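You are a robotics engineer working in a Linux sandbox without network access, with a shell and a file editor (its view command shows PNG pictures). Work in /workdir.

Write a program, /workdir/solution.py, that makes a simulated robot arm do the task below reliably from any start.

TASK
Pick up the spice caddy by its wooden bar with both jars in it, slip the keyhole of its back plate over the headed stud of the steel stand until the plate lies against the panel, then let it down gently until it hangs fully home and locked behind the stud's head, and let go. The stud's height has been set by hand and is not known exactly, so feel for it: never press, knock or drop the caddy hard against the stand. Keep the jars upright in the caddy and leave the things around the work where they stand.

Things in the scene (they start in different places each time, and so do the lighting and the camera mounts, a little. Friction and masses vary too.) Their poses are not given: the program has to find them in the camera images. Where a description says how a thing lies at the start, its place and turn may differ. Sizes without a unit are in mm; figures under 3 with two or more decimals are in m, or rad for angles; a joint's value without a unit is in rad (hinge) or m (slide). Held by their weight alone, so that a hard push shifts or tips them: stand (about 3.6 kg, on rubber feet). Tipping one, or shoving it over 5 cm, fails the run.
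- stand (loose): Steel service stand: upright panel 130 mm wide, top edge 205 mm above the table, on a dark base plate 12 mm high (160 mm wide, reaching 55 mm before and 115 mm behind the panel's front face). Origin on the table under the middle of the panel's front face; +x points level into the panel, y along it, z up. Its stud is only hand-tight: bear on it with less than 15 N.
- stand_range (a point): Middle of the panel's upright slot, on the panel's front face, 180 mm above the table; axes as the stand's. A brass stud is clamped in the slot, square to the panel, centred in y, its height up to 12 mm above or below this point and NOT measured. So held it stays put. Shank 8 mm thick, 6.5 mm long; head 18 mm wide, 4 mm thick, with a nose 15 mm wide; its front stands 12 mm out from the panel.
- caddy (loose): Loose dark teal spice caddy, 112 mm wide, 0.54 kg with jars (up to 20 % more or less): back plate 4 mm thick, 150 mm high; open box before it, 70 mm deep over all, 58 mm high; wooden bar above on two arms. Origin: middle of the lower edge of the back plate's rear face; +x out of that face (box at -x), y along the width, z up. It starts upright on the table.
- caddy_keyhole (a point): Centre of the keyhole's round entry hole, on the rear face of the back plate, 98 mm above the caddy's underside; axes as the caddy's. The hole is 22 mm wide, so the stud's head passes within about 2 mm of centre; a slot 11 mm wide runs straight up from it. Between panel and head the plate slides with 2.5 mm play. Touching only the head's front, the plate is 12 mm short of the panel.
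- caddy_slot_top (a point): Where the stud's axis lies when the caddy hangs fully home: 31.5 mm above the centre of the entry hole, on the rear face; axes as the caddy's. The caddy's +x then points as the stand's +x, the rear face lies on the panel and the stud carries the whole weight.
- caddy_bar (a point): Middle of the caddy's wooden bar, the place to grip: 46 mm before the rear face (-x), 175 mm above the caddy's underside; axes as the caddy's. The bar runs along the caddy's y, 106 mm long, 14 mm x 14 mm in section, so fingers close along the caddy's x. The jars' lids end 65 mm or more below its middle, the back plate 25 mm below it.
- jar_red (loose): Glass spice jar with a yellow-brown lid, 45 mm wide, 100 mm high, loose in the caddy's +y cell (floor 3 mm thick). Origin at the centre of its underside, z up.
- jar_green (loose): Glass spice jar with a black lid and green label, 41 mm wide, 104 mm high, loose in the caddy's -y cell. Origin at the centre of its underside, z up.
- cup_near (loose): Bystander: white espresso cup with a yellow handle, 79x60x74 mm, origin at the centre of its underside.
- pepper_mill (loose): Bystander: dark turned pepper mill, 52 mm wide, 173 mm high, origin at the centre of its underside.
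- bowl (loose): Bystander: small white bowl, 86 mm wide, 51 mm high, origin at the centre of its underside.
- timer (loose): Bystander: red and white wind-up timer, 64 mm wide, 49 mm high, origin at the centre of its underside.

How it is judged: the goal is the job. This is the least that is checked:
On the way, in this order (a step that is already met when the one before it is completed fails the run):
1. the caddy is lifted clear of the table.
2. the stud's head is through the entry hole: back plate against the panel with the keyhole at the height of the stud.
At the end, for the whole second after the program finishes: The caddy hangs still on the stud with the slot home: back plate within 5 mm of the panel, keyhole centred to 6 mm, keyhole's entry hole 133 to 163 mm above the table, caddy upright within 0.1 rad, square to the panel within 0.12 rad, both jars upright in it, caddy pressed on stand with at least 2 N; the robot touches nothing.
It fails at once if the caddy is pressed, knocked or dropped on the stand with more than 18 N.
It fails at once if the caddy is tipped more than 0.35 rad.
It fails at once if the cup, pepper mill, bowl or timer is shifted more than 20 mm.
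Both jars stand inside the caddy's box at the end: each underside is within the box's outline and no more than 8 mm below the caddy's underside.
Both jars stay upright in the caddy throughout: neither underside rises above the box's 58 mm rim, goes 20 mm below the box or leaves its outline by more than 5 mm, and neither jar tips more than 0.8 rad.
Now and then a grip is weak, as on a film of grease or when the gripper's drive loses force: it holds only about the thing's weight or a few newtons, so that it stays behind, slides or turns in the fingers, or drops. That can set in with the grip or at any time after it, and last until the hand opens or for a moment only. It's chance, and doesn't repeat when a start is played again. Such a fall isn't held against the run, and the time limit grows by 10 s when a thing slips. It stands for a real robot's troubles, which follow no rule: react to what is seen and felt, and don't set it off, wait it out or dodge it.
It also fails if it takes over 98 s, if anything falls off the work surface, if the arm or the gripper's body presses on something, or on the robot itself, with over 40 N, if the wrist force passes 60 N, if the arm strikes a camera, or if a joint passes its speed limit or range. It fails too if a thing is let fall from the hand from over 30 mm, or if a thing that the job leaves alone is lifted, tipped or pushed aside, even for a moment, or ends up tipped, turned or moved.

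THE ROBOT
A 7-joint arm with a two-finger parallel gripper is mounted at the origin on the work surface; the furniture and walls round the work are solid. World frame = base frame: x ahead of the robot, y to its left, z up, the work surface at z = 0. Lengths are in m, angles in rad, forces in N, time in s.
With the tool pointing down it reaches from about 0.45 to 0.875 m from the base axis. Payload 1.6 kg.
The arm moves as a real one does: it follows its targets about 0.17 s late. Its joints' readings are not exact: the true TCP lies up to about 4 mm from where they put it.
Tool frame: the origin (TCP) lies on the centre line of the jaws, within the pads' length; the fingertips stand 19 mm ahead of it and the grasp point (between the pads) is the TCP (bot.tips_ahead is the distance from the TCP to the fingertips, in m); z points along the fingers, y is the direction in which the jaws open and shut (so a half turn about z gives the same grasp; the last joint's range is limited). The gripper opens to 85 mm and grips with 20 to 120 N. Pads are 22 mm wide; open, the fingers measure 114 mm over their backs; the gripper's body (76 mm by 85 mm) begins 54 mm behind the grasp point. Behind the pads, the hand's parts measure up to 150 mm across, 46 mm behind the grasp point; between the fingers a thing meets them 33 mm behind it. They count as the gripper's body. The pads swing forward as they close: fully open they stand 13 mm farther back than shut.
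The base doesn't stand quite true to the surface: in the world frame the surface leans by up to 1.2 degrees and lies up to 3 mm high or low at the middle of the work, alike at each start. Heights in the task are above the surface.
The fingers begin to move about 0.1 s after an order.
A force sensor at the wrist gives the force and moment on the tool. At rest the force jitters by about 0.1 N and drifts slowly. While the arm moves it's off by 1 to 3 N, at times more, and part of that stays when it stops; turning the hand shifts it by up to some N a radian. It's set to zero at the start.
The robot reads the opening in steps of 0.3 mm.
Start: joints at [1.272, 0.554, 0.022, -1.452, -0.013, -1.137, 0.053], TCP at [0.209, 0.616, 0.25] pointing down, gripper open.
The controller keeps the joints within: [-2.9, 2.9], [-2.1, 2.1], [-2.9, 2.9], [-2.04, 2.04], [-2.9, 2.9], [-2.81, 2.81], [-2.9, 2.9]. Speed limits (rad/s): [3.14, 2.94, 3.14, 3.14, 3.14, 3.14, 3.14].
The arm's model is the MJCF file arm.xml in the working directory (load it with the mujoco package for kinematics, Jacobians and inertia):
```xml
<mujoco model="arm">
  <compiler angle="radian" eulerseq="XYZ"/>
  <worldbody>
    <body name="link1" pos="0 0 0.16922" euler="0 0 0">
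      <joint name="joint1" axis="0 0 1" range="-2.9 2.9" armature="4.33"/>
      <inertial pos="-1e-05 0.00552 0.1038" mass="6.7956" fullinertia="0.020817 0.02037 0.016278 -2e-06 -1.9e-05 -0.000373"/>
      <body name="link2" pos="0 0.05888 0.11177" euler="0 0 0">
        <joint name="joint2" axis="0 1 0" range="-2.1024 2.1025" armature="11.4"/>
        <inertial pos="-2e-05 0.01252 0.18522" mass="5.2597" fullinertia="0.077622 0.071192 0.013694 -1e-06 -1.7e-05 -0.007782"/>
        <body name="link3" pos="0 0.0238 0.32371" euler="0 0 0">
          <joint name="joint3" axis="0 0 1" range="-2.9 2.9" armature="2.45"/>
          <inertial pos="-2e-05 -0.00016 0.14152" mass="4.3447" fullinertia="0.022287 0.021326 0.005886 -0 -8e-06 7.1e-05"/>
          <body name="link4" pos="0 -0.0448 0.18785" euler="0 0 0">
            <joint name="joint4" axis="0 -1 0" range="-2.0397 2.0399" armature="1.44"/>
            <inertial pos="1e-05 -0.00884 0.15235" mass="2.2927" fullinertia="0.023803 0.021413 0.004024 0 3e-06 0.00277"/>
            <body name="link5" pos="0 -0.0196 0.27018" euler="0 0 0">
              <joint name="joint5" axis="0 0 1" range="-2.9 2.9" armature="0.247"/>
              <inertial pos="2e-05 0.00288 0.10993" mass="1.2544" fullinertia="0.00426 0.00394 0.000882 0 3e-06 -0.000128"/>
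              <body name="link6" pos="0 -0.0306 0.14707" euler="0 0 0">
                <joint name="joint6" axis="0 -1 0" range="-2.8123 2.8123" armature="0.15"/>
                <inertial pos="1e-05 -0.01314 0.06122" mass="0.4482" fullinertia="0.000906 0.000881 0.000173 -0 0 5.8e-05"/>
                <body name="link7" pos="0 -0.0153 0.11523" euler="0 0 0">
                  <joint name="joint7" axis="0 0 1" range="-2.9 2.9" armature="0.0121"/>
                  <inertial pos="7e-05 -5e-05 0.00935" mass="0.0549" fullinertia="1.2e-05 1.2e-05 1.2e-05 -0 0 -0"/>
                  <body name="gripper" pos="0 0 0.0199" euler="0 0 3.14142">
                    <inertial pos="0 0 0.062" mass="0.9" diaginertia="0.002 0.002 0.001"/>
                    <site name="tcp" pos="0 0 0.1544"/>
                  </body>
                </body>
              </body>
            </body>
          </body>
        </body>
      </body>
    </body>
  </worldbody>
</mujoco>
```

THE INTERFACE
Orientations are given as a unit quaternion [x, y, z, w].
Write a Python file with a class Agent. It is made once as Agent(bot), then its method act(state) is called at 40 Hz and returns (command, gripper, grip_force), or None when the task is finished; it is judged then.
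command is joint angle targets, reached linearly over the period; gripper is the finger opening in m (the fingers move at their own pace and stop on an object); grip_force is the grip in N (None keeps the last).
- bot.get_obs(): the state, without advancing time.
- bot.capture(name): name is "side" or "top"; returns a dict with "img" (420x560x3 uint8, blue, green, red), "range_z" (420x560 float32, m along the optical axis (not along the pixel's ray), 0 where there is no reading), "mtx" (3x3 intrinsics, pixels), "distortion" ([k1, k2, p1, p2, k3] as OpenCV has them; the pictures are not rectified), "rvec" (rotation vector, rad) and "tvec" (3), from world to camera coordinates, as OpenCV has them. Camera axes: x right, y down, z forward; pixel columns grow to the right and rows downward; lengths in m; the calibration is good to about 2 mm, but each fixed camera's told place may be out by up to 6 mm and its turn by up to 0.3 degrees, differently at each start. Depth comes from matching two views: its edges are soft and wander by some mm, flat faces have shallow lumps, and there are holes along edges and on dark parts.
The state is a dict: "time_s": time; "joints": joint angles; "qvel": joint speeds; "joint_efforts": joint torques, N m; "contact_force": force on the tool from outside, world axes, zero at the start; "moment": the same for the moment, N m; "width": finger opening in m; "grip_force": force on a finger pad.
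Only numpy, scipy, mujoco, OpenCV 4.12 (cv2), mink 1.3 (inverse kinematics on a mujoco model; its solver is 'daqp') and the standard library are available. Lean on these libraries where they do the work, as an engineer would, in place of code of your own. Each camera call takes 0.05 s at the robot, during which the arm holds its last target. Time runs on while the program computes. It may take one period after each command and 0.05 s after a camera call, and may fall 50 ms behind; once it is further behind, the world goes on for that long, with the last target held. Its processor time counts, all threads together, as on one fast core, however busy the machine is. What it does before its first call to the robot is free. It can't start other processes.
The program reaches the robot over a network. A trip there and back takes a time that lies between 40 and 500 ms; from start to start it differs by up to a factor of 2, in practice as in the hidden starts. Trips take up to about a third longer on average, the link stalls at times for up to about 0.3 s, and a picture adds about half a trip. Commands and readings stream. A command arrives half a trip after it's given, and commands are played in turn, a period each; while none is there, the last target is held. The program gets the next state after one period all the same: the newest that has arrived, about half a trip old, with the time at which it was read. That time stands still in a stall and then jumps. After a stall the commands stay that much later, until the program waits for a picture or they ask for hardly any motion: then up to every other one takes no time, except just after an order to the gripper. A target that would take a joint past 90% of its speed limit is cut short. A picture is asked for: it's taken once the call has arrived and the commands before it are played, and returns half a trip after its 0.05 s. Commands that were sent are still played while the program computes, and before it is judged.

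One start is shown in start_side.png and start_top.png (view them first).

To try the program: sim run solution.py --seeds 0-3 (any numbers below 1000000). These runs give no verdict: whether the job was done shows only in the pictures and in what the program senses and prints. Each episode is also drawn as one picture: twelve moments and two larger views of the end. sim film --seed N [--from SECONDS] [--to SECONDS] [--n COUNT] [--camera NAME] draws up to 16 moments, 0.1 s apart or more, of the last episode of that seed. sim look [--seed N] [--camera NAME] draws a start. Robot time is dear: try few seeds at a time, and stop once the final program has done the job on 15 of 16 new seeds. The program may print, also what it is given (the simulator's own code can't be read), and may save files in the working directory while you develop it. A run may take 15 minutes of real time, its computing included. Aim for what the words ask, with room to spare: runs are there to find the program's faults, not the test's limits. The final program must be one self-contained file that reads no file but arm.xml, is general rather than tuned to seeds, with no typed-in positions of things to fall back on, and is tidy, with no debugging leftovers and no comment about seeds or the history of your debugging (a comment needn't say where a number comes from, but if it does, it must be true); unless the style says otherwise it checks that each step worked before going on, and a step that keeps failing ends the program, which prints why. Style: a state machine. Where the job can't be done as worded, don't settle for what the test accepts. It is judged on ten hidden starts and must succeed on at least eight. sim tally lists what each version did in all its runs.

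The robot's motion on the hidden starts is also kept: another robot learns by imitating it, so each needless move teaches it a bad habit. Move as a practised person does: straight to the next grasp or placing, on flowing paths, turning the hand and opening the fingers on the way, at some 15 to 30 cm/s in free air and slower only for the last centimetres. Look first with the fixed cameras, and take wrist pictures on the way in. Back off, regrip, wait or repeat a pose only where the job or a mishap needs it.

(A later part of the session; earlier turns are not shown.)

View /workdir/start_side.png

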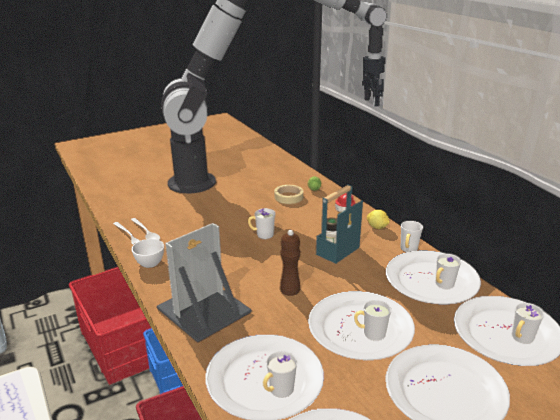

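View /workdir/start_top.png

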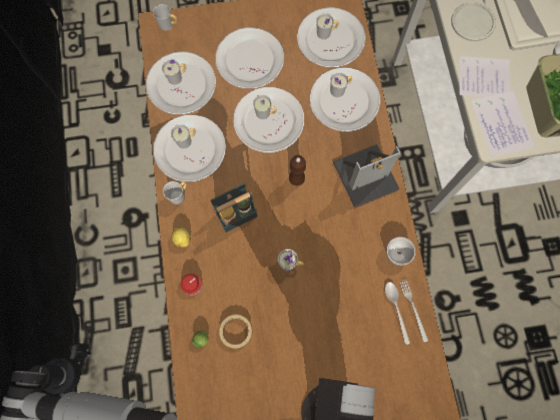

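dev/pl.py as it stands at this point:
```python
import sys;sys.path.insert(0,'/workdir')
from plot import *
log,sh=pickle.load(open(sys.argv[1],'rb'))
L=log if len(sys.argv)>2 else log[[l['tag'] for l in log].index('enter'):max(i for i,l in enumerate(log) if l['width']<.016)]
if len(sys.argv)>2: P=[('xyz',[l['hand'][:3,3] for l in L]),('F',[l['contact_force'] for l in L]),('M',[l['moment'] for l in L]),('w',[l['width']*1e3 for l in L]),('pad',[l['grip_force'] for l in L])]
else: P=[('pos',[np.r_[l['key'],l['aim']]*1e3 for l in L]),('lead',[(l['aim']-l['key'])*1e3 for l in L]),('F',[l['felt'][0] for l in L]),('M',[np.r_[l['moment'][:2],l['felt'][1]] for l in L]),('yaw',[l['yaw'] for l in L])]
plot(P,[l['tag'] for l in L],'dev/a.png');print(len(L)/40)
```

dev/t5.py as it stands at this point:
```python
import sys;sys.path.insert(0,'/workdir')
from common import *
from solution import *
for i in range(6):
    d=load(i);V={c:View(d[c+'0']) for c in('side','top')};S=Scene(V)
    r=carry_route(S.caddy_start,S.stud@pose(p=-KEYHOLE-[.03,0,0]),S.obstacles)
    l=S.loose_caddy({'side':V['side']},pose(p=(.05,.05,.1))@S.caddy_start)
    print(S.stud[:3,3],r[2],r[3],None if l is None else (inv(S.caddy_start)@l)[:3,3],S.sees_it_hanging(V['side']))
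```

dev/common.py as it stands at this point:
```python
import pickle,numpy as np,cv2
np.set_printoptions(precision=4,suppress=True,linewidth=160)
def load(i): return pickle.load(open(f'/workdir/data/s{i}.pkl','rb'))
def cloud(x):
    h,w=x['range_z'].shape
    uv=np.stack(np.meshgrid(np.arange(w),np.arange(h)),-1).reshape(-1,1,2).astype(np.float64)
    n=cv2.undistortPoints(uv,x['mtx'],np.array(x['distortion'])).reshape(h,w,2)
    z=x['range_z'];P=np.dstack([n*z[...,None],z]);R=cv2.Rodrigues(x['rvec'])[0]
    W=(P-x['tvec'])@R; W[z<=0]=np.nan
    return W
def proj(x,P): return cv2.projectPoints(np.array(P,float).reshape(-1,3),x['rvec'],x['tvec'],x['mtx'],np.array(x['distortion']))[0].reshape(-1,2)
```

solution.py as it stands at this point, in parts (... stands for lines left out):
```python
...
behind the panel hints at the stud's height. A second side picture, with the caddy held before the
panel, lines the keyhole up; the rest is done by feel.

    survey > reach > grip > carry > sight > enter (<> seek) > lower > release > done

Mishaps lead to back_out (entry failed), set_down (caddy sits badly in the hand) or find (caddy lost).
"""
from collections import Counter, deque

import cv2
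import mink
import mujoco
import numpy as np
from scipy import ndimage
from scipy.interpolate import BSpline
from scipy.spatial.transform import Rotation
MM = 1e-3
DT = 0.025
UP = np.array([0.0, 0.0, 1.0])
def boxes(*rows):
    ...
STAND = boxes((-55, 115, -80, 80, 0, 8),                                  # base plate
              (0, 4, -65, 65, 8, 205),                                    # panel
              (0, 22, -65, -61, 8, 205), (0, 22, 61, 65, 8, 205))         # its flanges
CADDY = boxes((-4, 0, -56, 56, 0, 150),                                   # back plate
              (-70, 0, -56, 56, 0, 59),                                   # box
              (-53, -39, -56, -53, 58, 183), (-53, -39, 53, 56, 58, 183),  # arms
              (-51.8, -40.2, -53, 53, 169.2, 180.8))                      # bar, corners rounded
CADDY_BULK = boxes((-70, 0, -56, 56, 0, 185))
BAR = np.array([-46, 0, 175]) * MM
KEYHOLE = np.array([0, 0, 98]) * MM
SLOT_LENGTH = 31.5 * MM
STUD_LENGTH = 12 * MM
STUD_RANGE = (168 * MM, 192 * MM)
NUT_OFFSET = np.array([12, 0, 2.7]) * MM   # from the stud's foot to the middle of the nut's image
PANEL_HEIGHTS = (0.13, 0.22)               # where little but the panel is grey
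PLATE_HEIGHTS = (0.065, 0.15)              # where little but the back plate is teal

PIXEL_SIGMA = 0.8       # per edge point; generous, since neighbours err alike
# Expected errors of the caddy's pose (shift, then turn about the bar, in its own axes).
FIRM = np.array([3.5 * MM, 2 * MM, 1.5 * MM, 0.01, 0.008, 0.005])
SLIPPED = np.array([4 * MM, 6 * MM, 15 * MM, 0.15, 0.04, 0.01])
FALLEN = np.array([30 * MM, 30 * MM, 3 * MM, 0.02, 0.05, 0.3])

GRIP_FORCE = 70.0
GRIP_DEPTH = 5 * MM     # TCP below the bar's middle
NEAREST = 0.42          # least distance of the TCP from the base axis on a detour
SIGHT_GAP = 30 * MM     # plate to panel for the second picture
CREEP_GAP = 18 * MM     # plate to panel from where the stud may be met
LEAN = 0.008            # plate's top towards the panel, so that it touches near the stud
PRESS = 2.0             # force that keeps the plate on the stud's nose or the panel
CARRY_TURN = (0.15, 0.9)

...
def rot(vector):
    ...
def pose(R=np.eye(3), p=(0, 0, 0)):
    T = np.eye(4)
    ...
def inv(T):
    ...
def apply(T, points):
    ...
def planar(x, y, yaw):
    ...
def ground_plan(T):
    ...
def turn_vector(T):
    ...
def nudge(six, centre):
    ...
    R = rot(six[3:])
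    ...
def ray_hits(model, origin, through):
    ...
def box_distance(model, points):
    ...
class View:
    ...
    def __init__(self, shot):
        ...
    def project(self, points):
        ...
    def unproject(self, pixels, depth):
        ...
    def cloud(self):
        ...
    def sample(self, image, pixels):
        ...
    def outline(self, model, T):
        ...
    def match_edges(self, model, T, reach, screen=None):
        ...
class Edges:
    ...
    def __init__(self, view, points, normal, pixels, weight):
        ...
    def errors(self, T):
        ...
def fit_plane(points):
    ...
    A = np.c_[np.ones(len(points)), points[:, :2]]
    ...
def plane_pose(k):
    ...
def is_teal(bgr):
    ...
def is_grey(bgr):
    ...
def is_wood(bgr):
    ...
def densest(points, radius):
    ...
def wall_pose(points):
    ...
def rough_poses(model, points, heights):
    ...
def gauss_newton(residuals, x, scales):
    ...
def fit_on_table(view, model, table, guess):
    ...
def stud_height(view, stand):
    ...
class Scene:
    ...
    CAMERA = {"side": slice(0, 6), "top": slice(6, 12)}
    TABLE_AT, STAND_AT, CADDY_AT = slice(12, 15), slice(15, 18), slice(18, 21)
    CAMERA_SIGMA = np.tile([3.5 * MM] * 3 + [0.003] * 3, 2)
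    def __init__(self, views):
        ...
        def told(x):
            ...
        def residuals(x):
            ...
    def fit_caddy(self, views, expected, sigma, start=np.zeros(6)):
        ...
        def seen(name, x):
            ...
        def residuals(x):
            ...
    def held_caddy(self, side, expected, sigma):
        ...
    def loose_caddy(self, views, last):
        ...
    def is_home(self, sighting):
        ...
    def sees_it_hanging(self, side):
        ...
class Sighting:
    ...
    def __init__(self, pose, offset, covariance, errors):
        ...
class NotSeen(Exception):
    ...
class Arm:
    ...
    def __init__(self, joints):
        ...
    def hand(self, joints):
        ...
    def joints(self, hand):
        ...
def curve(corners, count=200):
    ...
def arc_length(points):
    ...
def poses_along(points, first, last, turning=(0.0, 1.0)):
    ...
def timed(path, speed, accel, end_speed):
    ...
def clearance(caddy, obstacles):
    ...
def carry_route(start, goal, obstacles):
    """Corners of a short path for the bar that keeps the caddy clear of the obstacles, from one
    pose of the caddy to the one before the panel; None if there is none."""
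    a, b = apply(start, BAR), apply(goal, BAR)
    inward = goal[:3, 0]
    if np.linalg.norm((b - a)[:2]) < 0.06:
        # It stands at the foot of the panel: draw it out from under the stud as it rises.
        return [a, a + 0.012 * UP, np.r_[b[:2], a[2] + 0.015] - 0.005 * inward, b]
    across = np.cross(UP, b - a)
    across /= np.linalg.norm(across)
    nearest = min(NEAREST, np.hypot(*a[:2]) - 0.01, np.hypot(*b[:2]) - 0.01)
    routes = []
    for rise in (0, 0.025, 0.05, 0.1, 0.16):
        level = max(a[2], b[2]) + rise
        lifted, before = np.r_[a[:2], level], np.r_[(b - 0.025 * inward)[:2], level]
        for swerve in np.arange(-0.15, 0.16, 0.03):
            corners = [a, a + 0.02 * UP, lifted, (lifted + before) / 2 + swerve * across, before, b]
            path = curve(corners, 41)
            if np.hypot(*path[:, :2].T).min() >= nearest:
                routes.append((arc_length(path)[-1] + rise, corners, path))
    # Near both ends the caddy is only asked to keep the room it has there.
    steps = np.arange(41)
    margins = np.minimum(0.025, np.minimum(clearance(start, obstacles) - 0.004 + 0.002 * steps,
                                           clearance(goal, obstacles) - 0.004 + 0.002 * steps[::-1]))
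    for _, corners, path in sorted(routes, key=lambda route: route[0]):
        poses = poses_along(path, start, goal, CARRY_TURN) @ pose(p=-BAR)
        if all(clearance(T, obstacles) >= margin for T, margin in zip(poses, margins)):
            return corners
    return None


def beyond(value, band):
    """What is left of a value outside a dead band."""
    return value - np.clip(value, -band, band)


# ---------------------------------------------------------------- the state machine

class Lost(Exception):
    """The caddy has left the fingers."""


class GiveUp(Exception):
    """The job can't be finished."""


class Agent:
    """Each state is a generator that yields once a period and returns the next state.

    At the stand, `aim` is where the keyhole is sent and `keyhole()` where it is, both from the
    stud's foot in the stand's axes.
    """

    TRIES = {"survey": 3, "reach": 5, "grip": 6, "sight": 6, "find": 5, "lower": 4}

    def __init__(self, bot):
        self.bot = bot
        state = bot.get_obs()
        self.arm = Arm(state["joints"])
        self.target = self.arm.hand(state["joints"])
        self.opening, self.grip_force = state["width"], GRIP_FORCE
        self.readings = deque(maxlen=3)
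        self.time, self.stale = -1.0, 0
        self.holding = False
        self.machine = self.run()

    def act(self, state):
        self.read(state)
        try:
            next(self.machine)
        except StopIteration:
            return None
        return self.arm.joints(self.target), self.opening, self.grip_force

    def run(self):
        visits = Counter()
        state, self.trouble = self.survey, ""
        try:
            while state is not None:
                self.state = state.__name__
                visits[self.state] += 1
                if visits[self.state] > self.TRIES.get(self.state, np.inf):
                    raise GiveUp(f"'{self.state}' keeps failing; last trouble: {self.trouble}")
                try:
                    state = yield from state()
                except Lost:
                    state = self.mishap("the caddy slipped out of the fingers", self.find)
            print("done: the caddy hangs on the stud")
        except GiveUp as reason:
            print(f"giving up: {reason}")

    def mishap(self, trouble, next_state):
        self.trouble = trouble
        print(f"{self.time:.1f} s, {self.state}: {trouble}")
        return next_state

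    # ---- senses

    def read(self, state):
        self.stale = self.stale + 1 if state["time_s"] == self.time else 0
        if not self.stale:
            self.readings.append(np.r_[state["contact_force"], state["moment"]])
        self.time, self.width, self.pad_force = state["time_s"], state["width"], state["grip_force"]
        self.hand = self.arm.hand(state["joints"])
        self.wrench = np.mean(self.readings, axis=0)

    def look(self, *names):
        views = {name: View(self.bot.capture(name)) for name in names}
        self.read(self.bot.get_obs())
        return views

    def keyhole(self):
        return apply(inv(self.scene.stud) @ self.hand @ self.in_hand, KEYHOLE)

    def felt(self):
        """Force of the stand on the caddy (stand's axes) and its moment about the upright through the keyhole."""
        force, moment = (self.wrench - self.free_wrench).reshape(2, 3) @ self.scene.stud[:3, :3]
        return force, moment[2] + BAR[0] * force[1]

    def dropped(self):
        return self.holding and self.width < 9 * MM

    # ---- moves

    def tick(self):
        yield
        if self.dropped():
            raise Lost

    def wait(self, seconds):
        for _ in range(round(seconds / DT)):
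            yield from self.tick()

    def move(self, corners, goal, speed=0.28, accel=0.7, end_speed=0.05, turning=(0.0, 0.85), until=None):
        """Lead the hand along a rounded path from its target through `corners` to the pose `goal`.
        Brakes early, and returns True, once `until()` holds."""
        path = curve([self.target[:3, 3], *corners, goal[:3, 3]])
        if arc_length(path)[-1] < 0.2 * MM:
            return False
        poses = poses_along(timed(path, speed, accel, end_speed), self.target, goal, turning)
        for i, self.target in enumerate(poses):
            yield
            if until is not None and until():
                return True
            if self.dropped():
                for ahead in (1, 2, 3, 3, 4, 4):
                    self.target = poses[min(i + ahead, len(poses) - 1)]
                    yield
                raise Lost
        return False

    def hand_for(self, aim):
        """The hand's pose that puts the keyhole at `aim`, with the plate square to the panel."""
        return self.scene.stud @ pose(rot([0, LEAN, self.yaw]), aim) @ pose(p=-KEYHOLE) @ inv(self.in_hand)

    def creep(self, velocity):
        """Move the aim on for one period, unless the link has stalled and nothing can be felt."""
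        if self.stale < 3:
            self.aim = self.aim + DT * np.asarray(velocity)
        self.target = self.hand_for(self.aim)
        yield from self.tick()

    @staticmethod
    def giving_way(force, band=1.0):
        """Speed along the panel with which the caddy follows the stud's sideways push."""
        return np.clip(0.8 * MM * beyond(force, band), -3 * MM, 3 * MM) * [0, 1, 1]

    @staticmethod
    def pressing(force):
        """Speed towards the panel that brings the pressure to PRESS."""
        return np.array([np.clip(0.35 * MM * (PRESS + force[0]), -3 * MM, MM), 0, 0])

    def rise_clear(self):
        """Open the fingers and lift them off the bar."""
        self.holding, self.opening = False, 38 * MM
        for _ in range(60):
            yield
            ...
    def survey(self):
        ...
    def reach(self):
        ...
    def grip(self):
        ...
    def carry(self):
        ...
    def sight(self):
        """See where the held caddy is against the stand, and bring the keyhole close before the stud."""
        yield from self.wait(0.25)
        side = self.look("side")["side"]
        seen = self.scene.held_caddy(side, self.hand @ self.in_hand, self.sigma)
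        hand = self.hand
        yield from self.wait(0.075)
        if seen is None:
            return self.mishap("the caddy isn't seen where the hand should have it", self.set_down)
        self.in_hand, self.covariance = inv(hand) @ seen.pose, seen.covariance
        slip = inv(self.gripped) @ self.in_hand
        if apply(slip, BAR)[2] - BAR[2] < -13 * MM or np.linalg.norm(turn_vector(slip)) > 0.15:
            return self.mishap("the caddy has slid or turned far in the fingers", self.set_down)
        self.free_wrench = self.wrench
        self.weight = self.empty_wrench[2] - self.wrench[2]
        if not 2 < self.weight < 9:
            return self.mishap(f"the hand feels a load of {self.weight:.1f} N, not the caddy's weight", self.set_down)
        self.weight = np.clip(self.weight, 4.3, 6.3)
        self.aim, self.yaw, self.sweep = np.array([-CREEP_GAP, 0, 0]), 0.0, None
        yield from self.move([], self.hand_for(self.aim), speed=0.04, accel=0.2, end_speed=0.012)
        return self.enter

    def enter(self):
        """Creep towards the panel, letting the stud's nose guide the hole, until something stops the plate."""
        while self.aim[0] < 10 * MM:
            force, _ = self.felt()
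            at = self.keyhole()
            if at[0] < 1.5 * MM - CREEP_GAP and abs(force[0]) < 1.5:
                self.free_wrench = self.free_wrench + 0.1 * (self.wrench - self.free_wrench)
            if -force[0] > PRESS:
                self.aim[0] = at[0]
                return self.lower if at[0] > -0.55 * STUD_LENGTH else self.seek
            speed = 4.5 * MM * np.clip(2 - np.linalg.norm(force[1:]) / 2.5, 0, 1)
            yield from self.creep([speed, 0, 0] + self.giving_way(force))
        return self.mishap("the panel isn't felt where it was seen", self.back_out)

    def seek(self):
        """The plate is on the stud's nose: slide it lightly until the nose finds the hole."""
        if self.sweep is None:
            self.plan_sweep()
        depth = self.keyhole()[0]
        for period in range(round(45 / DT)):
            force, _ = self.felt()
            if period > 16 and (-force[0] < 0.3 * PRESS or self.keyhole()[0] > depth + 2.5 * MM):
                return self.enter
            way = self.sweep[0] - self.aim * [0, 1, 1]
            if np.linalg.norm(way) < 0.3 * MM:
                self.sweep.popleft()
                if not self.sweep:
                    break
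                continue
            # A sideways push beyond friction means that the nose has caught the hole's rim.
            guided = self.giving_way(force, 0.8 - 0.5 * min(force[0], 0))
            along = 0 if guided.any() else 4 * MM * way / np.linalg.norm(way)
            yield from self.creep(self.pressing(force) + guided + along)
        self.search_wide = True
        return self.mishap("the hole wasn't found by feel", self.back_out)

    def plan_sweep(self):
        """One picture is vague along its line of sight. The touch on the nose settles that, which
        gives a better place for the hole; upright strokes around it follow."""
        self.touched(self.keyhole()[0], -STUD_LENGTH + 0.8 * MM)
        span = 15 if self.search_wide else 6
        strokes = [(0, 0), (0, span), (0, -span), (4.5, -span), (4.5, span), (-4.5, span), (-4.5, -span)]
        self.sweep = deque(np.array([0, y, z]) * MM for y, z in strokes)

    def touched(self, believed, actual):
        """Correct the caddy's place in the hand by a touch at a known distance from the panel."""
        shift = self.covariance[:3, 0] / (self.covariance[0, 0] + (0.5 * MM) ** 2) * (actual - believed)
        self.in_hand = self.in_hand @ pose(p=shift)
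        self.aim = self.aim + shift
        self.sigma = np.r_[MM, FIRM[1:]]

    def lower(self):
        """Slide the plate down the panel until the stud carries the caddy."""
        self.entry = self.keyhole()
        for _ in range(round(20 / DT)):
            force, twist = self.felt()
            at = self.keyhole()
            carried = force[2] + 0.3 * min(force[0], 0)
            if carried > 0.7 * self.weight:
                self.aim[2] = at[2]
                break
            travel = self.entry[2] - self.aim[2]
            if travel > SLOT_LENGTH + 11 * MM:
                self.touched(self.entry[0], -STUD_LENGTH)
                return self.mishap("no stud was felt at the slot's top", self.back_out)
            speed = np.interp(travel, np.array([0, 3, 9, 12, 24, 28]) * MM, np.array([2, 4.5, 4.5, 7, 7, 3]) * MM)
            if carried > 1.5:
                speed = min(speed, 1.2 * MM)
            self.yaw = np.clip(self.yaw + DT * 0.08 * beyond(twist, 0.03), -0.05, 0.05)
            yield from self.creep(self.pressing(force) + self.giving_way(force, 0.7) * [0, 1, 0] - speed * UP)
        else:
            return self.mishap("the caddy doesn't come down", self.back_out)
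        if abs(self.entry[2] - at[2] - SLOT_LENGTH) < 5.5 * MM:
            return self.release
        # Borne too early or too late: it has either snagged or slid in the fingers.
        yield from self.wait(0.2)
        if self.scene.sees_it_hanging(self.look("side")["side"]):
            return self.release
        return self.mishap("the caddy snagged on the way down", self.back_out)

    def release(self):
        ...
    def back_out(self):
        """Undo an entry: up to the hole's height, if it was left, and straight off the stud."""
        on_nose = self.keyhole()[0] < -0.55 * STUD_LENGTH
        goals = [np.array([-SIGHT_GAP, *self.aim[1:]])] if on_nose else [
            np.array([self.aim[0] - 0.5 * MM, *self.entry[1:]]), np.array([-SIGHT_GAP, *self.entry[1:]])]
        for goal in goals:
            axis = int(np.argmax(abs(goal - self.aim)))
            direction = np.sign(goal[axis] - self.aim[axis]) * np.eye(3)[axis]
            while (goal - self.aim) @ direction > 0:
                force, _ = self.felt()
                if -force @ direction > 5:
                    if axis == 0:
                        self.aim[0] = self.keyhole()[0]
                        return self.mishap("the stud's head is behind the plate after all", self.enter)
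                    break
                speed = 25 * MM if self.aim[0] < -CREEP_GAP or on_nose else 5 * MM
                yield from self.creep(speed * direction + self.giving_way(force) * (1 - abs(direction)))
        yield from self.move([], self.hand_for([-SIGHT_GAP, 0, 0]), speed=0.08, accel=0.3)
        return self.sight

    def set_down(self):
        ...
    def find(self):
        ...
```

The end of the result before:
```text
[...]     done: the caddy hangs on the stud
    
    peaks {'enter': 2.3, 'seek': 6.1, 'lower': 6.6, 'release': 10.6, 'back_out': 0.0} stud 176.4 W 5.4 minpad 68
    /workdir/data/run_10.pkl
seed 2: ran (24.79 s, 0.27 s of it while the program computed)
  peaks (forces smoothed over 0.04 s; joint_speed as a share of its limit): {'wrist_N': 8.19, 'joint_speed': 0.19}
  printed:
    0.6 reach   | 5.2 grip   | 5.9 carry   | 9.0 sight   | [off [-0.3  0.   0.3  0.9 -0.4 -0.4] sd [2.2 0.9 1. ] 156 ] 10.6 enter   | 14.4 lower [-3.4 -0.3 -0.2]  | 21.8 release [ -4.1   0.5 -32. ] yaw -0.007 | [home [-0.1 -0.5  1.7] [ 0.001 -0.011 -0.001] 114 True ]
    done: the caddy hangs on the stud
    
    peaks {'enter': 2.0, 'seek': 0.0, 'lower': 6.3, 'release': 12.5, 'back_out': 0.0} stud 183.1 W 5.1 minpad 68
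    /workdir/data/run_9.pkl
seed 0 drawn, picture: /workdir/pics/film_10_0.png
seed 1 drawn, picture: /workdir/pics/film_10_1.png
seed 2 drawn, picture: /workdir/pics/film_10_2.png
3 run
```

```bash
cd /workdir; python dev/pl.py data/run_10.pkl; cp dev/a.png dev/b.png; python dev/pl.py data/run_8.pkl
```

View /workdir/dev/a.png

View /workdir/dev/b.png

View /workdir/pics/film_10_0.png

```text
14.1
11.25
```

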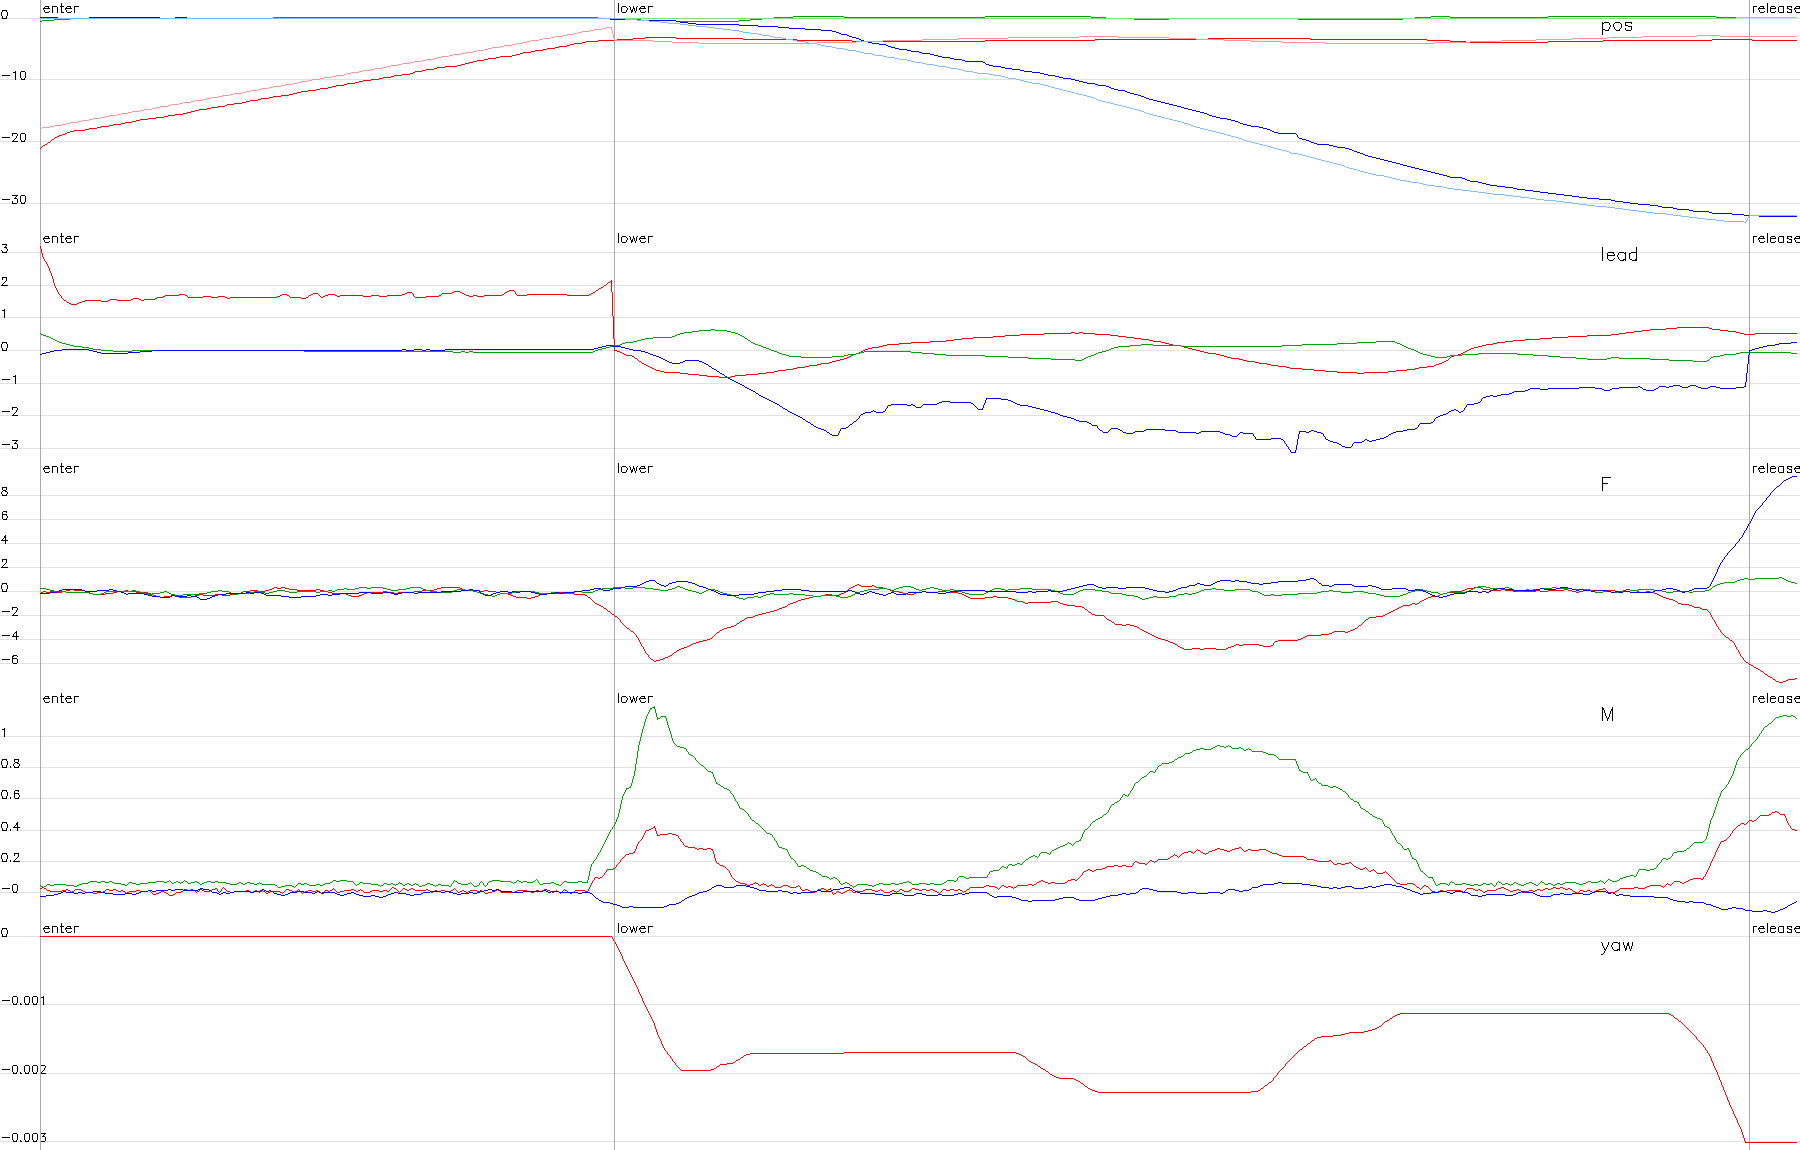

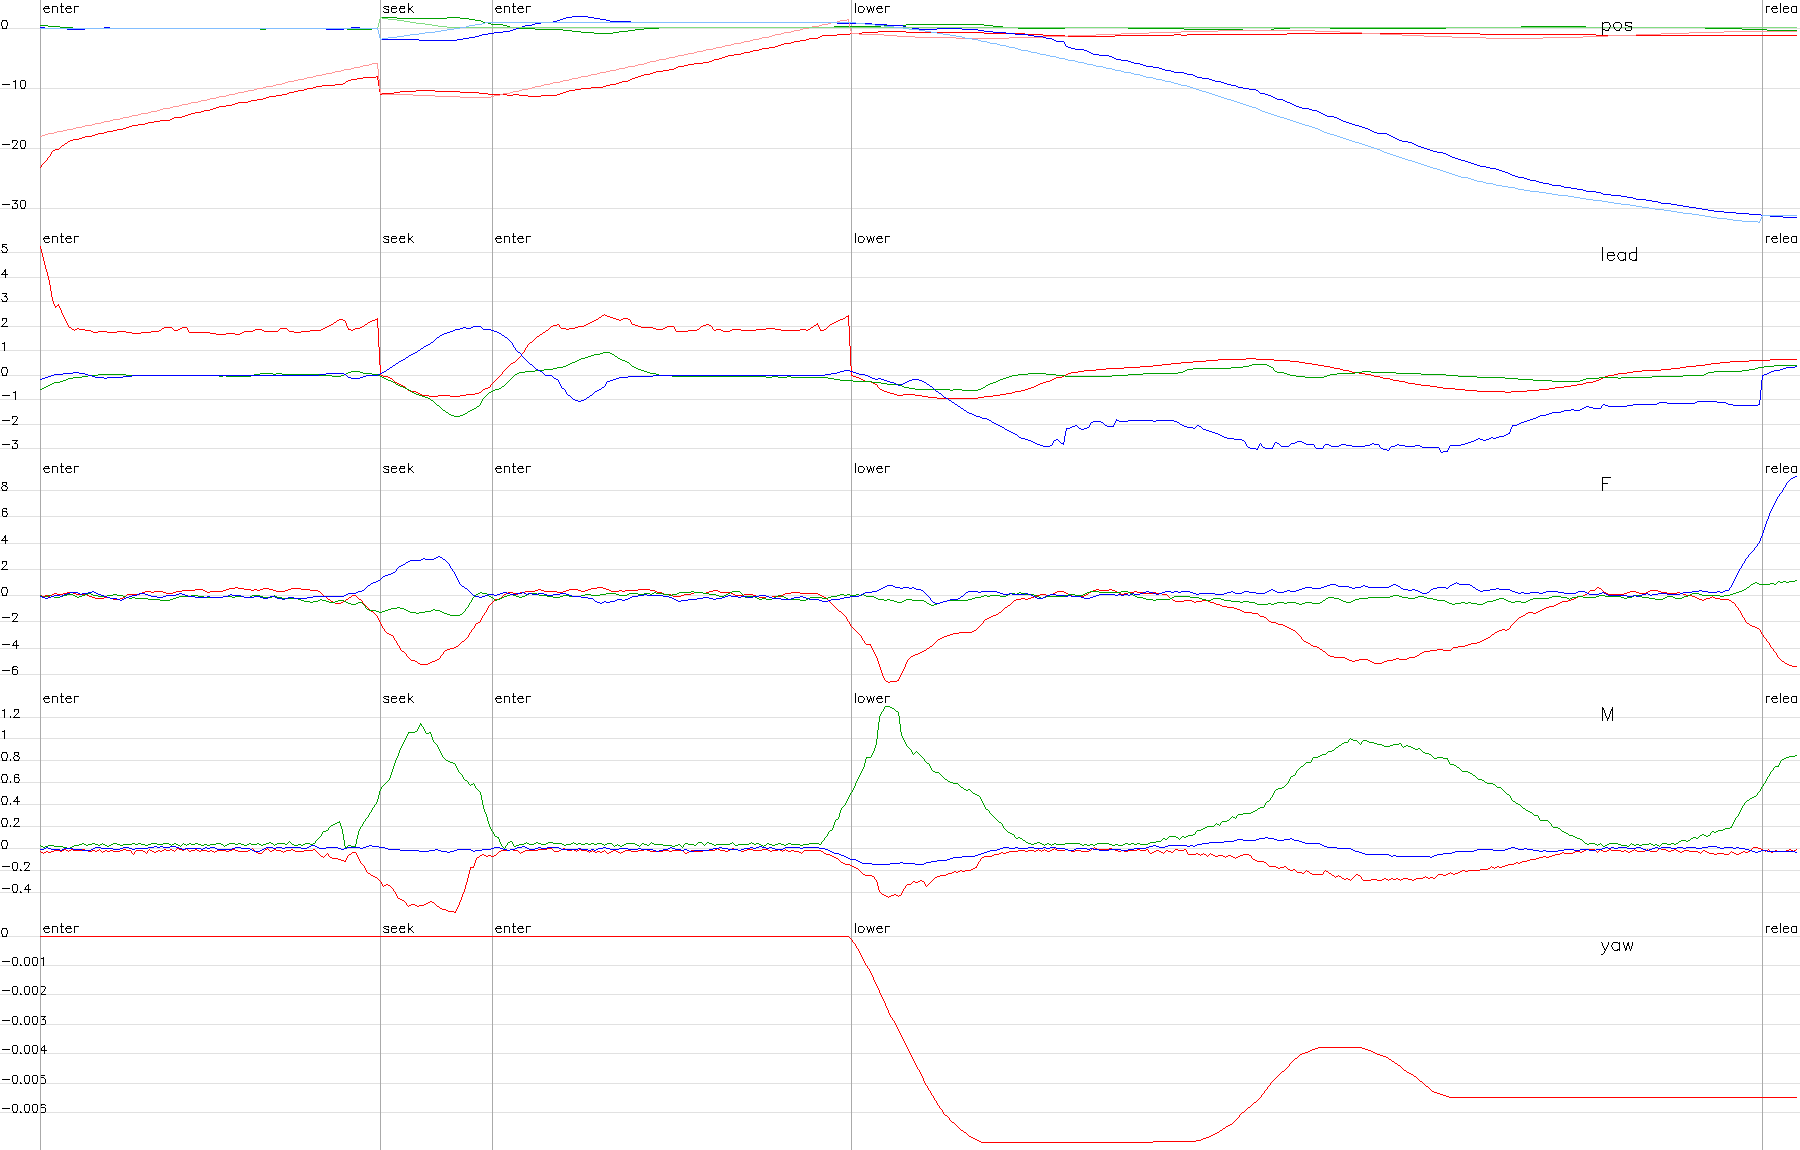

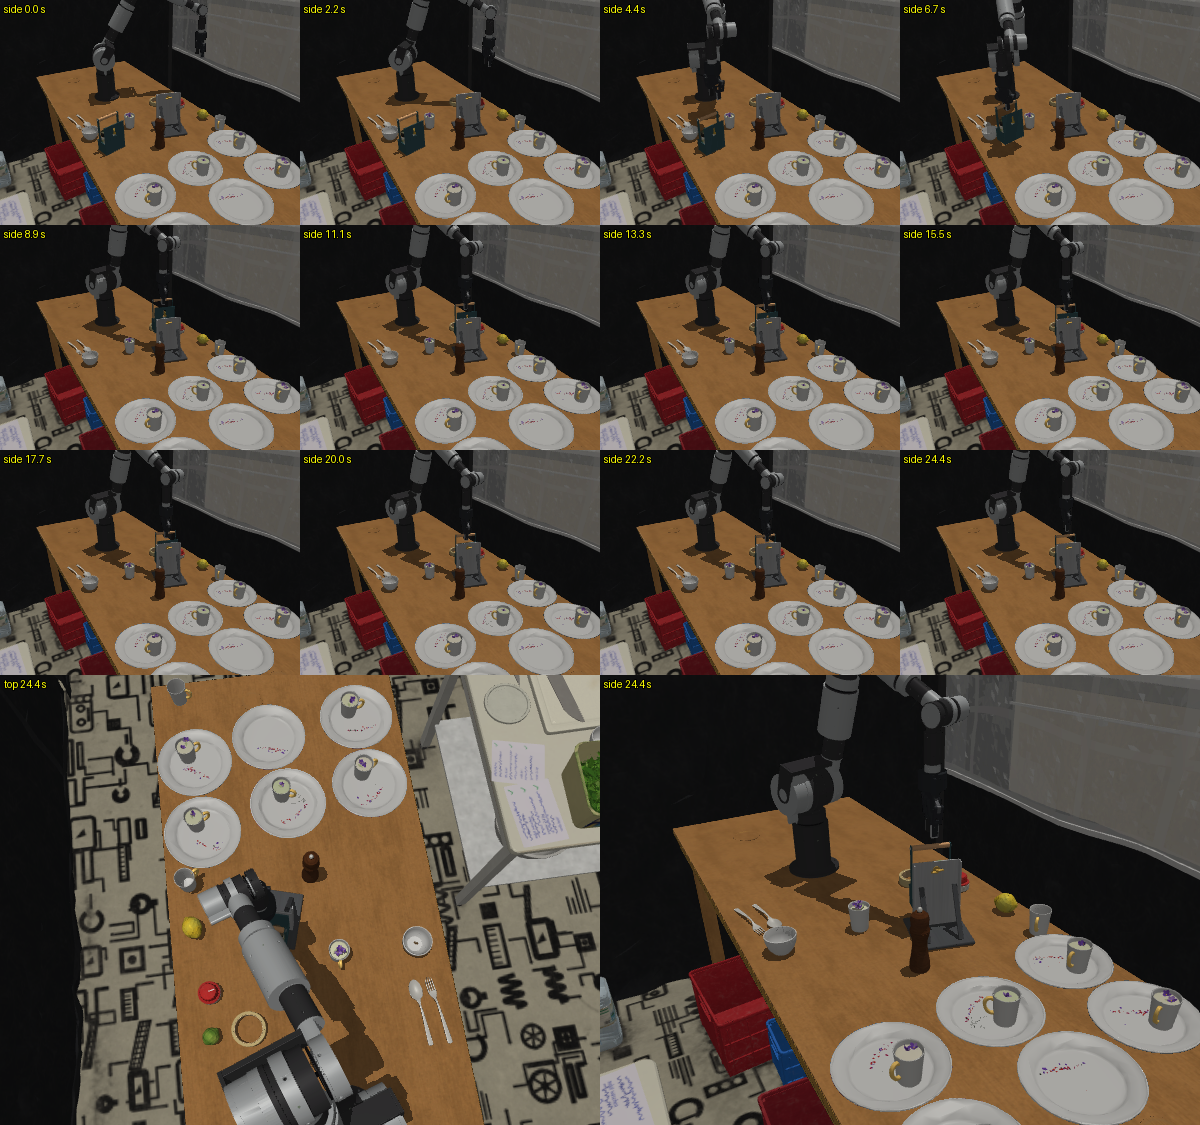

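```bash
cd /workdir; python - <<'E'
s=open('solution.py').read()
def rep(a,b):
    global s
    assert s.count(a)==1,(s.count(a),a); s=s.replace(a,b)
rep("[12, 0, 2.7]","[12, 0, 1]")
rep("NEAREST = 0.42          # least distance of the TCP from the base axis on a detour","NEAREST = 0.5           # closer to the origin than this, the elbow meets its limit")
a=s.index("    nearest = min(NEAREST");b=s.index("    # Near both ends")
s=s[:a]+'''    nearest = min(NEAREST, np.linalg.norm(a) - 0.01, np.linalg.norm(b) - 0.015)
    sideways = goal[:3, 1] * np.sign(goal[:3, 1] @ (a - b))
    routes = []
    for rise, slant, swerve in product((0, 0.025, 0.05, 0.1, 0.16), (0, 0.05, 0.14), np.arange(-0.12, 0.13, 0.04)):
        level = max(a[2], b[2]) + rise
        lifted = np.r_[a[:2], level]
        before = np.r_[(b - 0.025 * inward + slant * sideways)[:2], level]
        corners = [a, a + 0.02 * UP, lifted, (lifted + before) / 2 + swerve * across, before, b]
        path = curve(corners, 41)
        if np.linalg.norm(path, axis=1).min() >= nearest:
            routes.append((arc_length(path)[-1] + rise + 0.3 * slant, corners, path))
'''+s[b:]
rep("from collections import Counter, deque\n","from collections import Counter, deque\nfrom itertools import product\n")
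rep('''    # Near both ends the caddy is only asked to keep the room it has there.
    steps = np.arange(41)
''','''    obstacles = obstacles[np.linalg.norm((obstacles - (a + b) / 2)[:, :2], axis=1) < np.linalg.norm(b - a) / 2 + 0.13]
    # Near both ends the caddy is only asked to keep the room it has there.
    steps = np.arange(41)
''')
rep('''    @staticmethod
    def pressing(force):
        """Speed towards the panel that brings the pressure to PRESS."""
        return np.array([np.clip(0.35 * MM * (PRESS + force[0]), -3 * MM, MM), 0, 0])
''','''    def pressing(self, force):
        """Speed towards the panel that brings the pressure to PRESS: a PI rule in velocity form."""
        lack = PRESS + force[0]
        change, self.lack = lack - self.lack, lack
        return np.array([0.15 * MM * change / DT + 0.12 * MM * lack, 0, 0])
''')
rep("        self.aim, self.yaw, self.sweep = np.array([-CREEP_GAP, 0, 0]), 0.0, None\n","""        self.aim, self.yaw, self.entry = np.array([-CREEP_GAP, 0, 0]), 0.0, np.zeros(3)
        self.first_touch, self.sweep, self.rim_time = None, None, 0.0
""")
rep('''            if at[0] < 1.5 * MM - CREEP_GAP and abs(force[0]) < 1.5:
                self.free_wrench = self.free_wrench + 0.1 * (self.wrench - self.free_wrench)
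            if -force[0] > PRESS:
                self.aim[0] = at[0]
                return self.lower if at[0] > -0.55 * STUD_LENGTH else self.seek
''','''            if self.first_touch is None:
                # The moment shows a light touch long before the noisier force does.
                change = self.wrench - self.free_wrench
                if at[0] > -CREEP_GAP and (np.linalg.norm(change[3:5]) > 0.12 or -force[0] > PRESS):
                    self.first_touch = at[0]
                else:
                    self.free_wrench = self.free_wrench + 0.04 * change
            elif -force[0] > PRESS:
                self.aim[0], self.lack = at[0], 0.0
                through = at[0] > -0.45 * STUD_LENGTH or at[0] > self.first_touch + 0.6 * STUD_LENGTH
                return self.lower if through else self.seek
''')
rep('''            along = 0 if guided.any() else 4 * MM * way / np.linalg.norm(way)
''','''            self.rim_time += DT * guided.any()
            if self.rim_time > 3:
                # A rim that never lets the plate in is against the shank: the head is through.
                return self.lower
            along = 0 if guided.any() else 4 * MM * way / np.linalg.norm(way)
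''')
rep("self.touched(self.keyhole()[0], -STUD_LENGTH + 0.8 * MM)","self.touched(self.first_touch, -STUD_LENGTH + 0.3 * MM)")
rep("        self.aim = self.aim + shift\n","        self.aim = self.aim + shift\n        self.first_touch += shift[0]\n")
rep('''                self.aim[2] = at[2]
                break
''','''                self.aim[2] = at[2] + 0.3 * MM
                yield from self.creep(self.pressing(force))
                break
''')
rep('''np.array([2, 4.5, 4.5, 7, 7, 3]) * MM)
            if carried > 1.5:
                speed = min(speed, 1.2 * MM)
''','''np.array([3, 4.5, 4.5, 7.5, 7.5, 2.5]) * MM)
            if carried > 1.5:
                self.aim[2] = max(self.aim[2], at[2] - 0.6 * MM)
''')
rep('''self.mishap("the stud's head is behind the plate after all", self.enter)''','''self.mishap("the stud's head is behind the plate after all", self.lower)''')
rep("self.aim[0] = self.keyhole()[0]\n","self.aim[0], self.lack = self.keyhole()[0] + 2 * MM, 0.0\n")
open('solution.py','w').write(s)
E
python dev/t5.py; cat > dev/t6.py <<'E'
import sys;sys.path.insert(0,'/workdir')
from common import *
from solution import *
import glob,time
def starts():
    for i in range(6):
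        d=load(i);yield i,{c:d[c+'0'] for c in('side','top')}
    for f in sys.argv[1:]: yield f,pickle.load(open(f,'rb'))[1][0][1]
for i,raw in starts():
    V={c:View(r) for c,r in raw.items()};S=Scene(V);t=time.process_time();carry_route(S.caddy_start,S.stud@pose(p=-KEYHOLE-[.03,0,0]),S.obstacles);print(i,'%.2f'%(time.process_time()-t),end=' ')
    for c,v in V.items():
        P,col=v.cloud()
        for T,m,f,h in((S.caddy_start,CADDY[:1],is_teal,PLATE_HEIGHTS),(S.stand,STAND[1:2],is_grey,PANEL_HEIGHTS)):
            Q=apply(inv(S.told[c]@T),P);k=(box_distance(m,Q)<.008)&(Q[:,2]>h[0])&(Q[:,2]<h[1]);print(c,np.median(col[k],0),f(col[k]).sum(),k.sum(),end=' | ')
    print()
E
OMP_NUM_THREADS=1 python dev/t6.py
```

```text
[0.5499 0.1451 0.1851] [ 0.5738 -0.2071  0.2869] [ 0.3972 -0.0467  0.2869] [-0.0001 -0.0001 -0.0003] False
[ 0.6411 -0.1851  0.1782] [0.6167 0.2474 0.2547] [0.5402 0.0221 0.2547] [ 0.0027 -0.0008  0.0015] False
[0.5627 0.2197 0.1875] [ 0.642  -0.1224  0.264 ] [ 0.536  -0.0072  0.264 ] [ 0.0004 -0.0002 -0.0002] False
[ 0.6248 -0.2064  0.1862] [0.5814 0.2191 0.2627] [0.5488 0.0739 0.2627] [ 0.0092 -0.0039  0.0021] False
[0.5394 0.175  0.1909] [ 0.4734 -0.1359  0.2925] [0.4173 0.0312 0.2925] None False
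[ 0.4768 -0.2369  0.1793] [0.6078 0.2123 0.2808] [0.4558 0.0112 0.2808] [ 0.0067 -0.0019  0.0022] False
0 0.11 side [71. 65. 48.] 1007 1065 | side [118. 115. 114.] 983 1044 | top [43. 41. 29.] 187 218 | top [86. 87. 86.] 262 300 | 
1 0.04 side [82. 79. 56.] 817 848 | side [121. 122. 121.] 1007 1055 | top [36. 36. 25.] 239 285 | top [65. 67. 67.] 300 326 | 
2 0.09 side [74. 68. 49.] 1035 1072 | side [128. 126. 125.] 836 864 | top [36.5 35.  24. ] 166 192 | top [75. 76. 77.] 259 301 | 
3 0.06 side [63. 60. 44.] 787 837 | side [99. 95. 98.] 1191 1239 | top [41. 38. 27.] 212 239 | top [72. 70. 72.] 291 319 | 
4 0.06 side [71. 73. 68.] 12 971 | side [114. 109. 114.] 915 950 | top [35. 34. 22.] 215 262 | top [66. 64. 65.] 266 298 | 
5 0.06 side [54. 52. 38.] 733 759 | side [87. 84. 89.] 1056 1123 | top [27. 26. 17.] 183 212 | top [56. 59. 62.] 276 311 |
```

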